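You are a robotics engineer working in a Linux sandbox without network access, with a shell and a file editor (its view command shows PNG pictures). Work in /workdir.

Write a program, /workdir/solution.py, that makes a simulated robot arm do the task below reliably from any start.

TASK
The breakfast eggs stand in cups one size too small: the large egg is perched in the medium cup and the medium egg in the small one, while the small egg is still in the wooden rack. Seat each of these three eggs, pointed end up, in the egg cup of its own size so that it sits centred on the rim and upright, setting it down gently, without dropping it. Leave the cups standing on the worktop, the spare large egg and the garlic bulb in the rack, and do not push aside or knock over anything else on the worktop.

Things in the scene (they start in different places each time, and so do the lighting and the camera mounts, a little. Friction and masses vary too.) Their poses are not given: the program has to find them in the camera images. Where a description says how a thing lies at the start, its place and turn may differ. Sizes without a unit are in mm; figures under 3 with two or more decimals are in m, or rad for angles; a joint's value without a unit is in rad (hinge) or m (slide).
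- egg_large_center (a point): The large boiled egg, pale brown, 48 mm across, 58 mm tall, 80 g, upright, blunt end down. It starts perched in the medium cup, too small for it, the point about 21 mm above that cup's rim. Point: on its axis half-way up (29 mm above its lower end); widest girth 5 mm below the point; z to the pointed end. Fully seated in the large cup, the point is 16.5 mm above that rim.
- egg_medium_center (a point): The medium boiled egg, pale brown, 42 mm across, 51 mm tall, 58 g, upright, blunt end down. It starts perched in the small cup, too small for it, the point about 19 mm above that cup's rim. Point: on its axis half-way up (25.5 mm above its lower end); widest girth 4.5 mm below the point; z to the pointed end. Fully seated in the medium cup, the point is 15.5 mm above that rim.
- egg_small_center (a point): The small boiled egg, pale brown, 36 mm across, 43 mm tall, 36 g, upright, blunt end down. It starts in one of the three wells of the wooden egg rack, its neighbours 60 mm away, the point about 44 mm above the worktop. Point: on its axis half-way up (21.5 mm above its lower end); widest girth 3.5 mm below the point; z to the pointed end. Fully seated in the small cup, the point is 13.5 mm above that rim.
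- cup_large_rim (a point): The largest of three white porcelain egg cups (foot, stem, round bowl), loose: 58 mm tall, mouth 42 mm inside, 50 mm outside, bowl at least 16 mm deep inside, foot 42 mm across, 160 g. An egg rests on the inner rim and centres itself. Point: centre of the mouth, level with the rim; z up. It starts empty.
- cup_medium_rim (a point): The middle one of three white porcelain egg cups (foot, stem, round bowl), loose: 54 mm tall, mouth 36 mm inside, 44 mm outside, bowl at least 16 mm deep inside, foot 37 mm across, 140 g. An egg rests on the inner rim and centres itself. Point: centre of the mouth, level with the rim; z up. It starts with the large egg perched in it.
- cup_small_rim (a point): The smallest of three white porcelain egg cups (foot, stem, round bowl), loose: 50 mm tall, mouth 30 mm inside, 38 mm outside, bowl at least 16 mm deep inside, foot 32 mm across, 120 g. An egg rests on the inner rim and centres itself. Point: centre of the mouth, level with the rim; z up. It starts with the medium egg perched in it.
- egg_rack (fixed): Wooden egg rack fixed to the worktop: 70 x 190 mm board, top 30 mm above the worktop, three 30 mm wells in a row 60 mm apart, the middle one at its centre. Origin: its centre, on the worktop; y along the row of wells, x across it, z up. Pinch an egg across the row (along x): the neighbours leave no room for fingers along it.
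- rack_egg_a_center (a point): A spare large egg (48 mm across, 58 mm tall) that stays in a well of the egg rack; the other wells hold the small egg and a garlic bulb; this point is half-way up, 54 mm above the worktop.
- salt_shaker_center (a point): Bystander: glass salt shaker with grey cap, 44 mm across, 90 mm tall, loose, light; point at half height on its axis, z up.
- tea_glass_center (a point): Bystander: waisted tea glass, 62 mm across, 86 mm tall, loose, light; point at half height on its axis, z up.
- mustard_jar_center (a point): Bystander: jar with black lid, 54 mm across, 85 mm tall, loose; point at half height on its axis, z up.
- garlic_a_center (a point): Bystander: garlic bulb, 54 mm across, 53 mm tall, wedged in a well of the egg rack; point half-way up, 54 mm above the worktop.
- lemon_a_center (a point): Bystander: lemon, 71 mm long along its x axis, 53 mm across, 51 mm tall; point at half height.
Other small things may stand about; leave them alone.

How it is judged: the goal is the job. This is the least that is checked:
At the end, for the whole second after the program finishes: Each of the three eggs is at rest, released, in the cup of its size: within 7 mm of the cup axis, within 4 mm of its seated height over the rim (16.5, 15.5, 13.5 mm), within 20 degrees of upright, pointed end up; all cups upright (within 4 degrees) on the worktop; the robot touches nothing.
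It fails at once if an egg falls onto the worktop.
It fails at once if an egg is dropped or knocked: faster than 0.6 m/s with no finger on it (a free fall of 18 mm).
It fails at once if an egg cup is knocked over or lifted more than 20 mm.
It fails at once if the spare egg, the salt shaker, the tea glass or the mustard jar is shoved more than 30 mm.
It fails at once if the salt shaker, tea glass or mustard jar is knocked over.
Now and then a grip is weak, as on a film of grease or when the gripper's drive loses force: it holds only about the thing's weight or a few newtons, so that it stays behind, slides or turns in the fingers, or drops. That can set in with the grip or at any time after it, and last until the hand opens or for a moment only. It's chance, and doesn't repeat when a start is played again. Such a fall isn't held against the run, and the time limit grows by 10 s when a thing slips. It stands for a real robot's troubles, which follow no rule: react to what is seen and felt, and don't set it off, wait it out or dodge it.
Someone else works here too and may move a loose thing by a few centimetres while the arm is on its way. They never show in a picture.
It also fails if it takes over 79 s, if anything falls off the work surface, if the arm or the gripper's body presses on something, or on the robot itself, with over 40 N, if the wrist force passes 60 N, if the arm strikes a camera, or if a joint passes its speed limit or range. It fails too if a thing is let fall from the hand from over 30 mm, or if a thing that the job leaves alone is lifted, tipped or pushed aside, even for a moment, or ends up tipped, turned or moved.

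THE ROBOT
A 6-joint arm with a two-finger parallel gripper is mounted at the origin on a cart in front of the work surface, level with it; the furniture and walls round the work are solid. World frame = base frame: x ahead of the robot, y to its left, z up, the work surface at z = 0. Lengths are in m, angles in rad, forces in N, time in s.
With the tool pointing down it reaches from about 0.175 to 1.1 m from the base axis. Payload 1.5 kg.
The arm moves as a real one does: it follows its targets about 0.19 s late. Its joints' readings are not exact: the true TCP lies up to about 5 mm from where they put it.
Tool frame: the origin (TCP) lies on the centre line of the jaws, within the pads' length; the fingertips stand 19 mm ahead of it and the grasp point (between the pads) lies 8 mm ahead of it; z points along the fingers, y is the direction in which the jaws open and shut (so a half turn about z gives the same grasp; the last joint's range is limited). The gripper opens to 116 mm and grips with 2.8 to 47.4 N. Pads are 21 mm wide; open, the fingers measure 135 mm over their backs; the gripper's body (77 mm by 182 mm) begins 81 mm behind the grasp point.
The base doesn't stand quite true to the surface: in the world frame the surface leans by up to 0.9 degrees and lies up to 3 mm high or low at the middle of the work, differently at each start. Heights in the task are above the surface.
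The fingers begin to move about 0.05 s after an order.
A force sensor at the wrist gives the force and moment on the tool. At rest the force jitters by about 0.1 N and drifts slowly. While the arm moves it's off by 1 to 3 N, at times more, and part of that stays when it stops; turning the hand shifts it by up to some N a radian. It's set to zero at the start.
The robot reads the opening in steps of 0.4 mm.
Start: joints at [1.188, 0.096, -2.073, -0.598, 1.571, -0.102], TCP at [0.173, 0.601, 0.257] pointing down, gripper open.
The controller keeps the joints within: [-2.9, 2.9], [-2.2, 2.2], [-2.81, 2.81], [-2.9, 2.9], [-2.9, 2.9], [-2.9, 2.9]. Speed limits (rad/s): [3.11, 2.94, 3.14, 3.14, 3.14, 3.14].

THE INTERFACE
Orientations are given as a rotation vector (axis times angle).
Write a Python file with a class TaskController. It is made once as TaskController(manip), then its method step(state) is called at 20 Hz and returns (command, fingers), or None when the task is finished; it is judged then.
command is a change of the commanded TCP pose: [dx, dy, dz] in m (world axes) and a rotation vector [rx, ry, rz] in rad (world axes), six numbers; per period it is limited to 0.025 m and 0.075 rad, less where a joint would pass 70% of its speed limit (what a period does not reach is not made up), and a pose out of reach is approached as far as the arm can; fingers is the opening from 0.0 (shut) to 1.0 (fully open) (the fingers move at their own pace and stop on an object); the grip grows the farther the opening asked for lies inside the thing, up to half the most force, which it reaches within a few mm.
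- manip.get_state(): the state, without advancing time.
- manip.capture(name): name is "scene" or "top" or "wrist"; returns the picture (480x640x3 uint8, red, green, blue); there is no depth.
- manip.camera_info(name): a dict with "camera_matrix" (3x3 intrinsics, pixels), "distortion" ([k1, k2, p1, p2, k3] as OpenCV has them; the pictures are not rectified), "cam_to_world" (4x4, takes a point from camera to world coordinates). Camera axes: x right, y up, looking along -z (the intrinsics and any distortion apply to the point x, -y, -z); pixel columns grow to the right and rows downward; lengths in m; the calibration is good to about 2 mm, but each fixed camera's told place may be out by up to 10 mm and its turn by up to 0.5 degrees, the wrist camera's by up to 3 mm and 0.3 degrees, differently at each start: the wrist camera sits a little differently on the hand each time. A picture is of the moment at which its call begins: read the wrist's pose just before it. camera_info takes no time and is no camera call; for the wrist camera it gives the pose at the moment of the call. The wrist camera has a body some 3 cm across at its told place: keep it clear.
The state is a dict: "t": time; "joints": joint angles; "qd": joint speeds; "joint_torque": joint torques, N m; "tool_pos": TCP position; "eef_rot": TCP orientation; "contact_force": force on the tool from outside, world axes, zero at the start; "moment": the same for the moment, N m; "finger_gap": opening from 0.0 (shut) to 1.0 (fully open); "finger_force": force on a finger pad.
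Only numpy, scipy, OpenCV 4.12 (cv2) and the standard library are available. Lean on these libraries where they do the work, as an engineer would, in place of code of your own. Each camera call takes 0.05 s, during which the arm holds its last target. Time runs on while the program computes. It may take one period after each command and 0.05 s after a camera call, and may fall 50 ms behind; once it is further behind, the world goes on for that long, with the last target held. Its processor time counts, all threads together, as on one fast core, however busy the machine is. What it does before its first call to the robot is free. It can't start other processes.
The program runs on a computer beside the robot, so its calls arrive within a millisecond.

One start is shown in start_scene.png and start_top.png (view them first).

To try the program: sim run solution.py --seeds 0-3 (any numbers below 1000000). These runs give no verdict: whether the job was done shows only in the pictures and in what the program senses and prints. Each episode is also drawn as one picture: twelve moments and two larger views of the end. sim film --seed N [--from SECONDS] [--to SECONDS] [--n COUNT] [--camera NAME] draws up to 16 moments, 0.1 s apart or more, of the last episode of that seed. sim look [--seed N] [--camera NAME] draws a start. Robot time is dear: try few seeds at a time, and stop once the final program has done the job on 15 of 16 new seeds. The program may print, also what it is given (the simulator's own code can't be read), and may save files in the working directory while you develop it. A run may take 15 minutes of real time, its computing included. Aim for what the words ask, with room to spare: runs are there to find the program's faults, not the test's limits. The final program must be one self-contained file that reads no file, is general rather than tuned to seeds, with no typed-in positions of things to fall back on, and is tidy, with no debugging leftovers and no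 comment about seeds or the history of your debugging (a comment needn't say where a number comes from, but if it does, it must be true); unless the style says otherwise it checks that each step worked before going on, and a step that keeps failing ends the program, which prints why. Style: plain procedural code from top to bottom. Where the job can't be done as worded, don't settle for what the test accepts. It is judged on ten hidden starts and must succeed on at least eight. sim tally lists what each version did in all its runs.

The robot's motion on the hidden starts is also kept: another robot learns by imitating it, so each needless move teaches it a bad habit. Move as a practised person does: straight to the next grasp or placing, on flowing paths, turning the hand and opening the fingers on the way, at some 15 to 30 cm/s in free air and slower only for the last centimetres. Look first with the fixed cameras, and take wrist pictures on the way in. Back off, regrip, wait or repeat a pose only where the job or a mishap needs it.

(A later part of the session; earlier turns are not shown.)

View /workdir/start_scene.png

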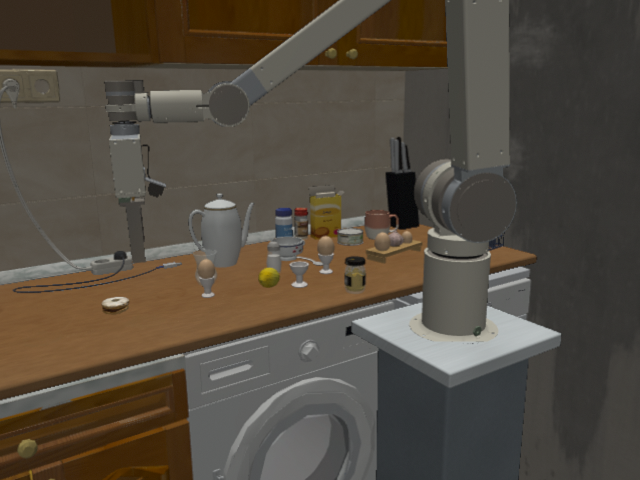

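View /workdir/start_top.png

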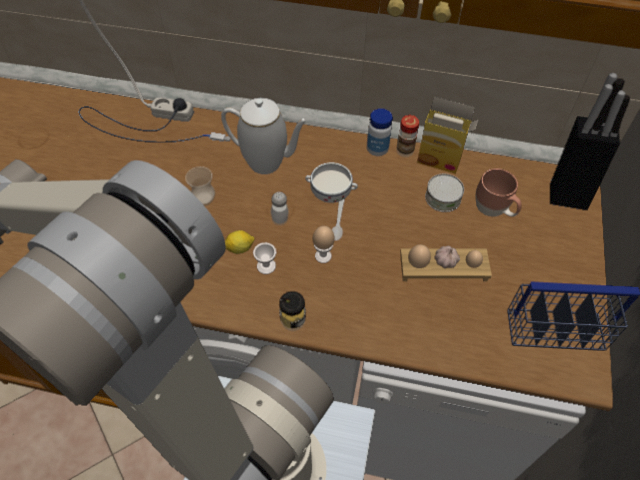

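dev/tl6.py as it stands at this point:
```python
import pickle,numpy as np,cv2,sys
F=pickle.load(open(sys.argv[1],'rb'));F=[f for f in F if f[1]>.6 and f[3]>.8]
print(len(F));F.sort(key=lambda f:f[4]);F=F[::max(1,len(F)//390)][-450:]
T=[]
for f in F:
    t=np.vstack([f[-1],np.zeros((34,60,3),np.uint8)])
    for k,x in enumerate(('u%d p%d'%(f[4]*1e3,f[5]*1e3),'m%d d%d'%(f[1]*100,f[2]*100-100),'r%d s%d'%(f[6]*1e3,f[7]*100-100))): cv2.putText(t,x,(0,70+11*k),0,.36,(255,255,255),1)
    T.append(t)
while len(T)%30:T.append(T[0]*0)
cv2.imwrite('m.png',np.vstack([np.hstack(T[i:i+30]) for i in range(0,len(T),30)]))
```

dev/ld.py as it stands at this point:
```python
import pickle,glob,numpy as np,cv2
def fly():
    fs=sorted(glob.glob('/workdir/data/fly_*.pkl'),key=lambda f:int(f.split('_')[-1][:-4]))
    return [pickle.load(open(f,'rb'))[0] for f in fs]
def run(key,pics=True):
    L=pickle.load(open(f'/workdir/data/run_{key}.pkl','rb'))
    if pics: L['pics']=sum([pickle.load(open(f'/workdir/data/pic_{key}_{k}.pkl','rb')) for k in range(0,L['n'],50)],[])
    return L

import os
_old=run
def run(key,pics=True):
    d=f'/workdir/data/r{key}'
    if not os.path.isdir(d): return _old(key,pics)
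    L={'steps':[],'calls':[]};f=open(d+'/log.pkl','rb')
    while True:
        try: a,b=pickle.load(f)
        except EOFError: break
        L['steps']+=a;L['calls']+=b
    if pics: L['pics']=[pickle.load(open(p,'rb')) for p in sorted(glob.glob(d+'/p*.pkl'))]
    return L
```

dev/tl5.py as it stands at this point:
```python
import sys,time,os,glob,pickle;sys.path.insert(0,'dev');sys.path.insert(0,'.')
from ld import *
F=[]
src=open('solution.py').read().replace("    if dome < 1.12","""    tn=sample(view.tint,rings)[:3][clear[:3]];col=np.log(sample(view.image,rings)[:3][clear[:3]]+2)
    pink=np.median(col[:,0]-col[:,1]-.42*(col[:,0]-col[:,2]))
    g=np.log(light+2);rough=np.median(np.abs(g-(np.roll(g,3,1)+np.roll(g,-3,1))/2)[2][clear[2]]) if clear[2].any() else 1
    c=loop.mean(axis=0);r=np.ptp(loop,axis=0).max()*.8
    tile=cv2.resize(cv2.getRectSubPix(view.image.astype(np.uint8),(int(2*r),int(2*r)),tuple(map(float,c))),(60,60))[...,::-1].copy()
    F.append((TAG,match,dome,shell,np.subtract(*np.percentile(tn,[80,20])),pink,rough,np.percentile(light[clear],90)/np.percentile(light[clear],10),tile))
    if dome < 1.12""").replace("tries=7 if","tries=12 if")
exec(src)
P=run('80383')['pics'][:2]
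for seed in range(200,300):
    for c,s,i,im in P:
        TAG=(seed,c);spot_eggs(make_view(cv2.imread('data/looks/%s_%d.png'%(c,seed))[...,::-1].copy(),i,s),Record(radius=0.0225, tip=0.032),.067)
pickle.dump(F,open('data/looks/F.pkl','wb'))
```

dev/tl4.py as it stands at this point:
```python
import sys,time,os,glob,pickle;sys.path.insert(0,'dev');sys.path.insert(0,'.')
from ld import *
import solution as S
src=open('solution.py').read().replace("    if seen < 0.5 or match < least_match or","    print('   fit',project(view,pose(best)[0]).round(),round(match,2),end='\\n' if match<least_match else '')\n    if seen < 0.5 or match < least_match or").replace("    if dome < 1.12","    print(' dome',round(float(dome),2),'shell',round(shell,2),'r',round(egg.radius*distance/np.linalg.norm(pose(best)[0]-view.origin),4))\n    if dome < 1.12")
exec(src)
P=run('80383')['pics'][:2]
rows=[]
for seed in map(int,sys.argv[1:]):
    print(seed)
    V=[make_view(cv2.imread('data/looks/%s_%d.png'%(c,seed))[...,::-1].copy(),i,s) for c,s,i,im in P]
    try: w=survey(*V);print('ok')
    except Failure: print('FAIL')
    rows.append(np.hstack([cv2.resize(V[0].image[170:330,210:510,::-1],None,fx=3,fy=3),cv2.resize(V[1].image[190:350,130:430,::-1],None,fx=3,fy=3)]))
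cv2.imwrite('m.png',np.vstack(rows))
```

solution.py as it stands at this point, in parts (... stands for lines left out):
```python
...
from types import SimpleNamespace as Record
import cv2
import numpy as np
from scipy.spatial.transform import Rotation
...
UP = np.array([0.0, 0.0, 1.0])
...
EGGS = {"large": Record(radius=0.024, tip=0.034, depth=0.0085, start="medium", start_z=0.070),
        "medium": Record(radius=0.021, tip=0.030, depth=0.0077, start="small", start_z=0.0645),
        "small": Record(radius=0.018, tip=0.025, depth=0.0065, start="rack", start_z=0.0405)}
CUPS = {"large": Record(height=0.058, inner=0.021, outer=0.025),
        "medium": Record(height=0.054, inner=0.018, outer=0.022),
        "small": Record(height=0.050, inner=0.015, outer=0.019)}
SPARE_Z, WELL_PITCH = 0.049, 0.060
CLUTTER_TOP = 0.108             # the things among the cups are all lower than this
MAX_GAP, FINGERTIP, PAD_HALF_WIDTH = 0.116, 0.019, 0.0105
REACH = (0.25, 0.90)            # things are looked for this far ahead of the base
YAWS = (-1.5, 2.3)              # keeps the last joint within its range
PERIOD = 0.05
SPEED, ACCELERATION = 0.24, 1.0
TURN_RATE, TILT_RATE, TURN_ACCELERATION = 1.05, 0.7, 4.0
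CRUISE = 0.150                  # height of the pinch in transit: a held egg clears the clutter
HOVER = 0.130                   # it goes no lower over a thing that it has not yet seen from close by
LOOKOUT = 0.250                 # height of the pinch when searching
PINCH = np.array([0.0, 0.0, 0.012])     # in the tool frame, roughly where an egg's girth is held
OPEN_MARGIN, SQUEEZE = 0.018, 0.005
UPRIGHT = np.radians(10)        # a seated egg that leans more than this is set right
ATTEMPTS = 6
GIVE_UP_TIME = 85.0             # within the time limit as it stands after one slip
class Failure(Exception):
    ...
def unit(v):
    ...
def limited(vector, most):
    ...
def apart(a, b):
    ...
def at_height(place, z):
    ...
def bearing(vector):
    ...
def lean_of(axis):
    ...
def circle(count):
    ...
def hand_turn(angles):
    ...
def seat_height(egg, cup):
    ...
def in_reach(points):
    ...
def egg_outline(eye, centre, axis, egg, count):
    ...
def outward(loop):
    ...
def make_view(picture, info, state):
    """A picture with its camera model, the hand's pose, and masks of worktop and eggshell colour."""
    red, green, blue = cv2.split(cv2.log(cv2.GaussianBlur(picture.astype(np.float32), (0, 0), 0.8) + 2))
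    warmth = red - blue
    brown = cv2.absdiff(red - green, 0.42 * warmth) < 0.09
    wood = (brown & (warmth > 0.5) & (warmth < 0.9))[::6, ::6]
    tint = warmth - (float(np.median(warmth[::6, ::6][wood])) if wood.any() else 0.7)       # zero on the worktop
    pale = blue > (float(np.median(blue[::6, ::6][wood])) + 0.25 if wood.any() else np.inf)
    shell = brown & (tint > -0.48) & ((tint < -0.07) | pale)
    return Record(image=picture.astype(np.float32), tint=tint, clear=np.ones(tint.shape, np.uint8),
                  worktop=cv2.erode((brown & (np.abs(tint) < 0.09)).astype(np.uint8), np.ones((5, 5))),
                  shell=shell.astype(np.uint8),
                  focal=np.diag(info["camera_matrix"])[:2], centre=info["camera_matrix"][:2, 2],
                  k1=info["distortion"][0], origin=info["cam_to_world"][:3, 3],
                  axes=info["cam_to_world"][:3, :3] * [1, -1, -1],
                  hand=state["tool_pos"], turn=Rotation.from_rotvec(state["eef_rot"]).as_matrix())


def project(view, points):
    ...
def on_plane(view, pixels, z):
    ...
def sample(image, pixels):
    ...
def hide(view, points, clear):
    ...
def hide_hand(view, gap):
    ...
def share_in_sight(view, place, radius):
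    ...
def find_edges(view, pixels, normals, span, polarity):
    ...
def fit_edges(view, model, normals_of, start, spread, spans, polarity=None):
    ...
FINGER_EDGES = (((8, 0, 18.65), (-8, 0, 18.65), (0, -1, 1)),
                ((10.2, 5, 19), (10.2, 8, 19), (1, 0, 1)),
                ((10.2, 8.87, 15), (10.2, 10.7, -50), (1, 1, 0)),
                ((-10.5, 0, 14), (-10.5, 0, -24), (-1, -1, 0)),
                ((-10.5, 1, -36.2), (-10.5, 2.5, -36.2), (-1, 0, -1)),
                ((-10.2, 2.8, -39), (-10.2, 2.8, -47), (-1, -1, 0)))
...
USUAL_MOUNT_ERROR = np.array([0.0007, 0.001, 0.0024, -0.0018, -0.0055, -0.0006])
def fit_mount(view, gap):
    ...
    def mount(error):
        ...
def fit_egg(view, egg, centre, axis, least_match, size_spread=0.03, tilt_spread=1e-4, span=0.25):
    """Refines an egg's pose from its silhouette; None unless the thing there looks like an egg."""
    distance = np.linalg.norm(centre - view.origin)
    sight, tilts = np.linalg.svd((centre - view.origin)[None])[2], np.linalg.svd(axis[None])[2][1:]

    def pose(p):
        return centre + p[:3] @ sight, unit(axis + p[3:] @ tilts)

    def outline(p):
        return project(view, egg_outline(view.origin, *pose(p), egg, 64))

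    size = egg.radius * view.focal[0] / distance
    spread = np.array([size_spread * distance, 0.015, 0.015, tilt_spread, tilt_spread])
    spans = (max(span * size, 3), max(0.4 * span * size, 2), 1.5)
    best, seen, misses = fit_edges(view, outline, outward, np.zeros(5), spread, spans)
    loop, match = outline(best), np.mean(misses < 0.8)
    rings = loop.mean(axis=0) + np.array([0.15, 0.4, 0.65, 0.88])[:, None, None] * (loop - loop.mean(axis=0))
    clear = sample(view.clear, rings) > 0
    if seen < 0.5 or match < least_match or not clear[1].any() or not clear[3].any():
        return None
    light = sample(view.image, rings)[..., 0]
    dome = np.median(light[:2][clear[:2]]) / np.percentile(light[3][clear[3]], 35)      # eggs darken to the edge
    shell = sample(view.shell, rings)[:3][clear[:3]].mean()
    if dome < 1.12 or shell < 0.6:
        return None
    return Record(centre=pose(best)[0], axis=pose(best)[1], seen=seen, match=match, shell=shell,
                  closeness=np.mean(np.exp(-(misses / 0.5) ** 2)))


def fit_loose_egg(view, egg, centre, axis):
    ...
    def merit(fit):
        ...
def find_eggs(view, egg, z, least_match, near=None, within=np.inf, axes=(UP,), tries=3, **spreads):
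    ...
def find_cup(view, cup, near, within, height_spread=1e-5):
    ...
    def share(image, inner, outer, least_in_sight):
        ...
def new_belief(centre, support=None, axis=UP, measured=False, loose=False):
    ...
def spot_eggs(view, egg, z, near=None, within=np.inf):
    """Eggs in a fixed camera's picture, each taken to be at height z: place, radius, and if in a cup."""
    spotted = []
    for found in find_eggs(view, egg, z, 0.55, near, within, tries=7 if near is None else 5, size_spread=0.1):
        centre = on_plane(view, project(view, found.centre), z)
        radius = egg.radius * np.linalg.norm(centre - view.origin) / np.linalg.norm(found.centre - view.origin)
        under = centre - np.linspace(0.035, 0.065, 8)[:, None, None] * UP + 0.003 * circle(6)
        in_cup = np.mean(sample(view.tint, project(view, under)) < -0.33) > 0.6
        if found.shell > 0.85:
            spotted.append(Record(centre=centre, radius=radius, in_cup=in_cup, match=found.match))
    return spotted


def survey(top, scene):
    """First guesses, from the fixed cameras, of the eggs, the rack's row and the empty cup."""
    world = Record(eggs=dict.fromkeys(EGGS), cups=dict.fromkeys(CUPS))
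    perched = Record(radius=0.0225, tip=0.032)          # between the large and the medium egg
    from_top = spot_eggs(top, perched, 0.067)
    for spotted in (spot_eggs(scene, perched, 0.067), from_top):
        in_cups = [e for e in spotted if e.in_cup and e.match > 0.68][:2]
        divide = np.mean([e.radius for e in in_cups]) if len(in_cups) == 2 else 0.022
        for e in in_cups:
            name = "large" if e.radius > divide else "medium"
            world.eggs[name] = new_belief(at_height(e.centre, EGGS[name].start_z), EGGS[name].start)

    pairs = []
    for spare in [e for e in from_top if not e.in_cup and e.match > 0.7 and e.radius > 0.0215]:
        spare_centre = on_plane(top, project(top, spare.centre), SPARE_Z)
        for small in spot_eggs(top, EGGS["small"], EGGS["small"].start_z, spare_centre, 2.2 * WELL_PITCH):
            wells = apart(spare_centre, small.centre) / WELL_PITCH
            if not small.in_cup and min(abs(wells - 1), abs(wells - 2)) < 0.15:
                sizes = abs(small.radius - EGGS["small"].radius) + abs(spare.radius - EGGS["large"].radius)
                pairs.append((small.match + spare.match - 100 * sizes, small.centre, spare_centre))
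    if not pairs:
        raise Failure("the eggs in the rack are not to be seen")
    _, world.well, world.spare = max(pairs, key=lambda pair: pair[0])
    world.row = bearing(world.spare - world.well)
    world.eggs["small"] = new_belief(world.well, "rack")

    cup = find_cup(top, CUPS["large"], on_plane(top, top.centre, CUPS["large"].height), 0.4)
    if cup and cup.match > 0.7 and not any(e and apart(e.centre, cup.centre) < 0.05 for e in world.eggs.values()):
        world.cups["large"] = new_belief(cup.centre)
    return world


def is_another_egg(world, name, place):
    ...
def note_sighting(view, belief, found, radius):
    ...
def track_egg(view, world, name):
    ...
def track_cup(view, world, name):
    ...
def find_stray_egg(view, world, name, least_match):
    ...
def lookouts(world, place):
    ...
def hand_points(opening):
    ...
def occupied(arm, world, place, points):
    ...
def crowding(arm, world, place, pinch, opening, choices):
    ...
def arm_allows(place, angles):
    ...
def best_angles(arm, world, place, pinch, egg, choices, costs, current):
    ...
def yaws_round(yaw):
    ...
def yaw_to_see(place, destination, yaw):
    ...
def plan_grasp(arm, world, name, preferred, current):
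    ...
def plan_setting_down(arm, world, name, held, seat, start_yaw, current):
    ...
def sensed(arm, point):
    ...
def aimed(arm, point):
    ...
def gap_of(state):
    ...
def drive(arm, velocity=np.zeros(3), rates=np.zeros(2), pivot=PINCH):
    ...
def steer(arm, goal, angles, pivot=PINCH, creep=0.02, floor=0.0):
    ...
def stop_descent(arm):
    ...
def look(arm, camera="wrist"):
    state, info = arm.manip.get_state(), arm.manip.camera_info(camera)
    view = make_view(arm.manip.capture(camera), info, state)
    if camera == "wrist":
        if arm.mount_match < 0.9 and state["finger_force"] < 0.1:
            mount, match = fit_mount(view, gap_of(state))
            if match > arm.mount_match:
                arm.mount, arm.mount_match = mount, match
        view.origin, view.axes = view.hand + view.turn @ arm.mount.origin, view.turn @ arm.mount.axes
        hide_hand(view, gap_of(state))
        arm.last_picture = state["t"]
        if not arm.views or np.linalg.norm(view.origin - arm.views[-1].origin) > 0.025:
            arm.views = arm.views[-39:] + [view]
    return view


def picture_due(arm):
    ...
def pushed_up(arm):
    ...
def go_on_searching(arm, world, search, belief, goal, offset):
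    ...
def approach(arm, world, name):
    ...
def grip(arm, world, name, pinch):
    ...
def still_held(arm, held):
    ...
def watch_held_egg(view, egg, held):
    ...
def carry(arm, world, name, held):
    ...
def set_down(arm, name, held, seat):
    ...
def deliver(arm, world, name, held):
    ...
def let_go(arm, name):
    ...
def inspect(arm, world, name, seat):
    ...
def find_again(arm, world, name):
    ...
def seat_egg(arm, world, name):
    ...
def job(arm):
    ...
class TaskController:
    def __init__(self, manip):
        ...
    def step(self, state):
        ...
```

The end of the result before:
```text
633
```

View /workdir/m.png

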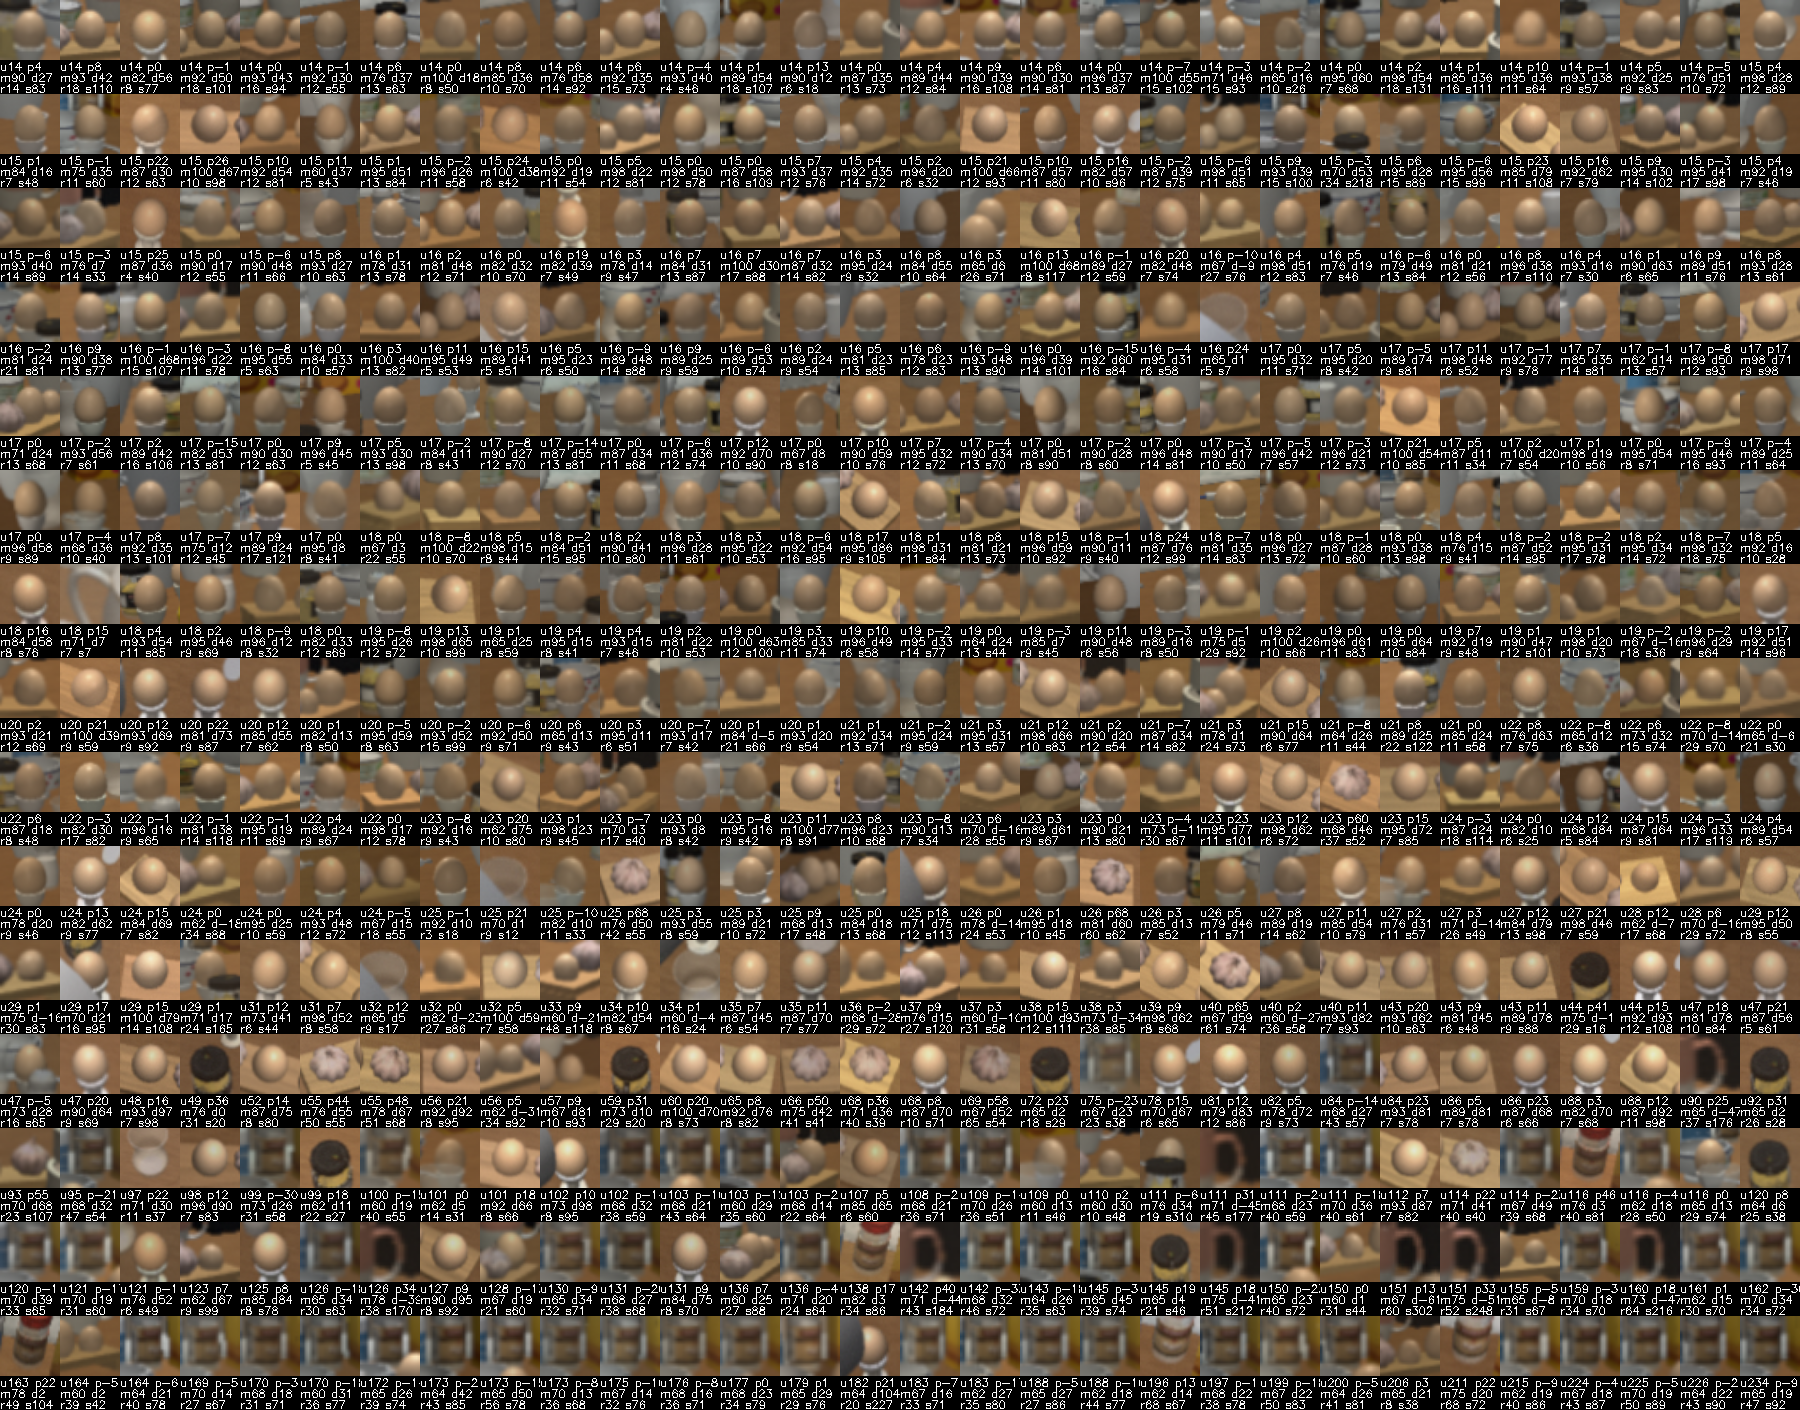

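```bash
cd /workdir && cat > dev/tl7.py <<'E'
exec(open('dev/tl5.py').read().split("P=run(")[0])
for key in sorted(d[1:] for d in os.listdir('data') if d[0]=='r' and d[1].isdigit()):
    P=[p for p in run(key)['pics'] if p[0]=='wrist']
    c,s,i,im=P[0];mount,_=fit_mount(make_view(im,i,s),gap_of(s))
    for c,s,i,im in P[::2]:
        v=make_view(im,i,s);v.origin,v.axes=v.hand+v.turn@mount.origin,v.turn@mount.axes;hide_hand(v,gap_of(s))
        TAG=(key,s['t'])
        for e in EGGS.values(): find_eggs(v,e,e.start_z,.7,tries=4)
print(len(F))
A=np.array([f[1:8] for f in F]);good=(A[:,0]>.9)&(A[:,2]>.8)&(A[:,1]>1.12)
np.set_printoptions(precision=3,suppress=True);print(np.percentile(A[good],[0,1,5,50,95,99,100],axis=0))
F=[f for f in F if f[3]>.6 and(f[2]<1.25 or f[6]>.02 or f[7]<1.4)]
F=[f[:3]+(1,f[2]-1)+f[5:] for f in F]
pickle.dump(F,open('data/looks/FW.pkl','wb'))
E
python3 dev/tl7.py; python3 dev/tl6.py data/looks/FW.pkl
```

View /workdir/m.png

```text
1321
[[ 0.902  1.125  0.839  0.008 -0.047  0.002  1.159]
 [ 0.906  1.249  0.891  0.01  -0.04   0.002  1.226]
 [ 0.921  1.359  0.917  0.011 -0.035  0.003  1.327]
 [ 0.978  1.54   0.984  0.079 -0.001  0.007  1.546]
 [ 1.     1.789  1.     0.209  0.018  0.011  1.839]
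 [ 1.     1.963  1.     0.248  0.025  0.015  2.074]
 [ 1.     2.099  1.     0.252  0.027  0.017  2.26 ]]
247
```

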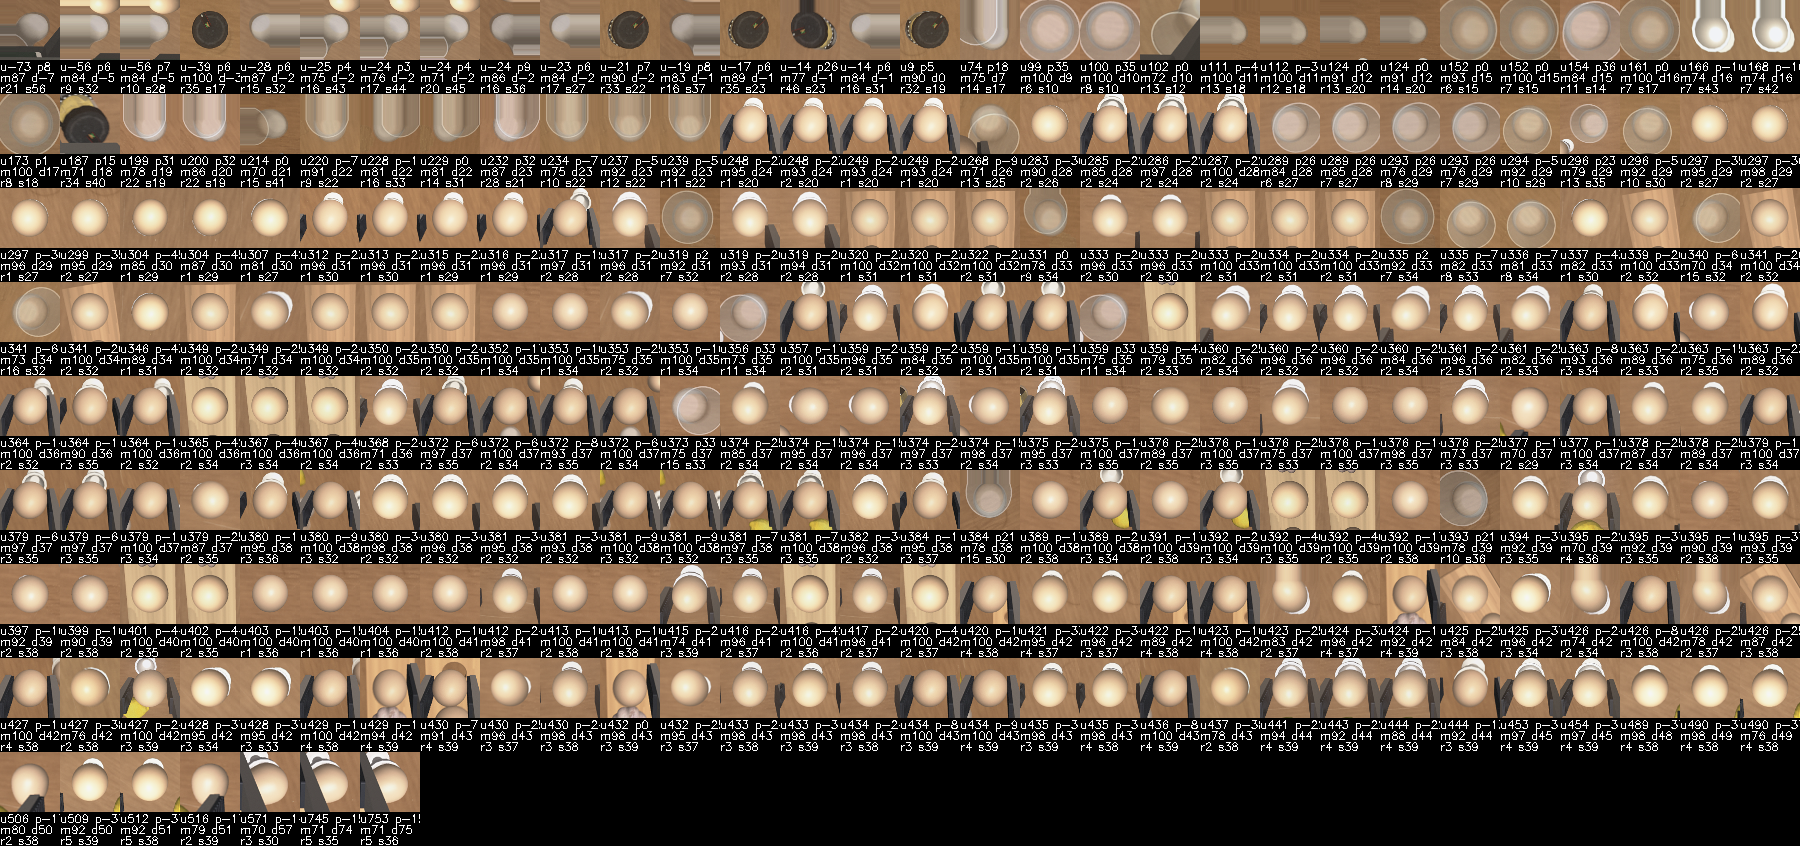

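```bash
cd /workdir && sed -i 's/np.subtract(\*np.percentile(tn,\[80,20\]))/np.percentile(light[clear],90)\/np.median(view.image[::6,::6,0][view.worktop[::6,::6]>0])-1/' dev/tl5.py && sed -i '/^F=\[f/d' dev/tl7.py && sed -i 's/F=F\[::max.*/F=F[:390]/' dev/tl6.py && python3 dev/tl7.py && python3 - <<'E'
import pickle
F=pickle.load(open('data/looks/FW.pkl','rb'));F=[f[:3]+(1,)+f[4:] for f in F if f[3]>.6];F.sort(key=lambda f:f[4]);pickle.dump(F[:150],open('data/looks/FW.pkl','wb'))
E
python3 dev/tl6.py data/looks/FW.pkl; cp m.png m1.png; python3 dev/tl5.py;  python3 - <<'E'
import pickle
F=pickle.load(open('data/looks/F.pkl','rb'));F=[f for f in F if f[3]>.8 and f[6]<.024 and f[1]>.6];F.sort(key=lambda f:f[4]);print(len(F));pickle.dump(F[:150],open('data/looks/F2.pkl','wb'))
E
python3 dev/tl6.py data/looks/F2.pkl; python3 -c "
import cv2,numpy as np;cv2.imwrite('m.png',np.vstack([cv2.imread('m1.png'),cv2.imread('m.png')]))"
```

View /workdir/m.png

```text
1321
[[ 0.902  1.125  0.839  0.272 -0.047  0.002  1.159]
 [ 0.906  1.249  0.891  0.314 -0.04   0.002  1.226]
 [ 0.921  1.359  0.917  0.439 -0.035  0.003  1.327]
 [ 0.978  1.54   0.984  0.537 -0.001  0.007  1.546]
 [ 1.     1.789  1.     0.645  0.018  0.011  1.839]
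 [ 1.     1.963  1.     0.668  0.025  0.015  2.074]
 [ 1.     2.099  1.     0.691  0.027  0.017  2.26 ]]
150
527
150
```

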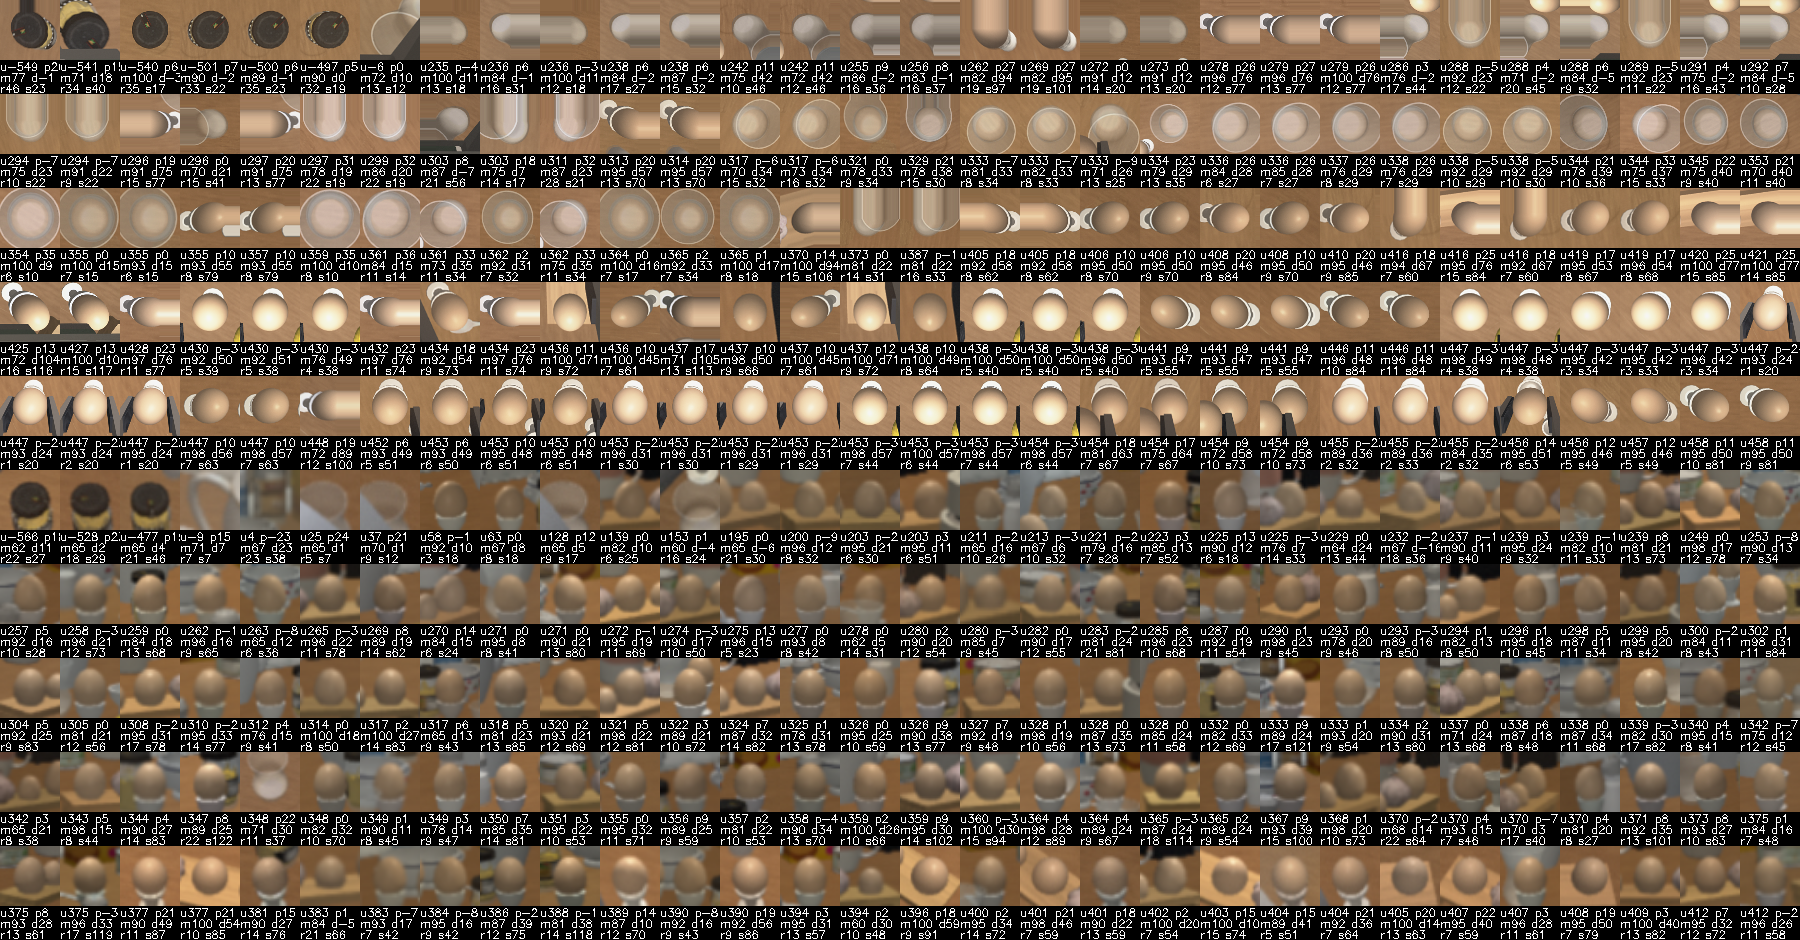

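```bash
cd /workdir && cp solution.py dev/sol_before.py && python3 - <<'E'
s=open('solution.py').read()
def rep(a,b):
    global s
    assert s.count(a)==1,a
    s=s.replace(a,b)
rep('''    pale = blue > (float(np.median(blue[::6, ::6][wood])) + 0.25 if wood.any() else np.inf)
    shell = brown & (tint > -0.48) & ((tint < -0.07) | pale)
''','''    pallor = blue - (float(np.median(blue[::6, ::6][wood])) if wood.any() else 0.0)         # likewise
    shell = brown & (tint > -0.48) & (pallor > -0.35) & ((tint < -0.07) | (pallor > 0.25))
''')
rep('''                  shell=shell.astype(np.uint8),
''','''                  shell=shell.astype(np.uint8), on_hand=False,
''')
rep('''    if seen < 0.5 or match < least_match or not clear[1].any() or not clear[3].any():
        return None
    light = sample(view.image, rings)[..., 0]
    dome = np.median(light[:2][clear[:2]]) / np.percentile(light[3][clear[3]], 35)      # eggs darken to the edge
    shell = sample(view.shell, rings)[:3][clear[:3]].mean()
    if dome < 1.12 or shell < 0.6:
        return None
''','''    if seen < 0.5 or match < least_match or not clear[1:].any(axis=1).all():
        return None

    # An egg is smooth, unlike garlic. Seen from above it darkens to the edge, unlike a glass.
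    light = np.log(sample(view.image, rings)[..., 0] + 2)
    rough = np.median(np.abs(light[2] - (np.roll(light[2], 3) + np.roll(light[2], -3)) / 2)[clear[2]])
    dome = np.median(light[:2][clear[:2]]) - np.percentile(light[3][clear[3]], 35)
    shell = sample(view.shell, rings)[:3][clear[:3]].mean()
    if rough > 0.024 or dome < (max(0.14, 25 * rough) if view.on_hand else 0.04) or shell < 0.6:
        return None
''')
rep("tries=7 if near is None else 5","tries=10 if near is None else 5")
rep("if found.shell > 0.85:","if found.shell > 0.75:")
rep('''        in_cups = [e for e in spotted if e.in_cup and e.match > 0.68][:2]''','''        in_cups = [e for e in spotted if e.in_cup and e.match > 0.72][:2]''')
rep('''        hide_hand(view, gap_of(state))
''','''        view.on_hand = True
        hide_hand(view, gap_of(state))
''')
rep("if not e.in_cup and e.match > 0.7 and e.radius > 0.0215]","if not e.in_cup and e.match > 0.6 and e.radius > 0.021]")
open('solution.py','w').write(s)
E
cp data/looks/W.pkl data/looks/W0.pkl
cat > dev/tl8.py <<'E'
import sys,time,os,glob,pickle;sys.path.insert(0,'dev');sys.path.insert(0,'.')
from ld import *
from solution import *
P=run('80383')['pics'][:2];W=pickle.load(open('data/looks/W0.pkl','rb'));T=[];tiles=[]
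for seed in range(200,300):
    V=[make_view(cv2.imread('data/looks/%s_%d.png'%(c,seed))[...,::-1].copy(),i,s) for c,s,i,im in P]
    t=time.process_time()
    try: w=survey(*V)
    except Failure: print(seed,'FAIL');continue
    T.append(time.process_time()-t)
    o=W.get(seed);d=[k for k in EGGS if not w.eggs[k] or not o or not o.eggs[k] or apart(w.eggs[k].centre,o.eggs[k].centre)>.02]
    if o and apart(o.spare,w.spare)>.01: d.append('spare')
    if d:
        print(seed,d,[k for k in EGGS if not w.eggs[k]]);row=[]
        for v,(y,x) in zip(V,((150,180),(180,140))):
            im=v.image[...,::-1].astype(np.uint8).copy()
            for e,l in zip(list(w.eggs.values())+[w.cups['large'],Record(centre=w.spare)],'LMSCx'):
                if e: p=project(v,e.centre).astype(int);cv2.putText(im,l,(p[0]-5,p[1]-14),0,.5,(0,255,0),2);cv2.circle(im,tuple(map(int,p)),2,(255,0,0),-1)
            row.append(im[y:y+170,x:x+310])
        t=np.hstack(row);cv2.putText(t,str(seed),(2,14),0,.5,(0,255,255),1);tiles.append(t)
print(np.mean(T),max(T))
while len(tiles)%3: tiles.append(tiles[0]*0)
cv2.imwrite('m.png',np.vstack([np.hstack(tiles[i:i+3]) for i in range(0,len(tiles),3)]))
E
python3 dev/tl8.py
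```

View /workdir/m.png

```text
206 ['spare'] []
209 ['large'] ['large']
213 ['medium'] ['medium']
219 ['large'] []
224 ['large', 'medium', 'small'] []
226 ['large', 'medium', 'small'] []
232 ['large'] ['large']
234 ['large'] ['large']
239 ['medium'] []
242 ['medium'] []
245 FAIL
247 ['large', 'medium'] []
254 ['medium'] ['medium']
257 ['large', 'medium', 'small'] []
265 ['large'] []
271 ['medium'] []
275 ['medium'] ['medium']
281 ['large'] ['large']
285 ['large'] []
289 ['large'] []
293 ['medium'] ['medium']
295 ['medium'] ['medium']
296 ['medium'] ['medium']
0.24587167774747481 0.8754228949999989
```

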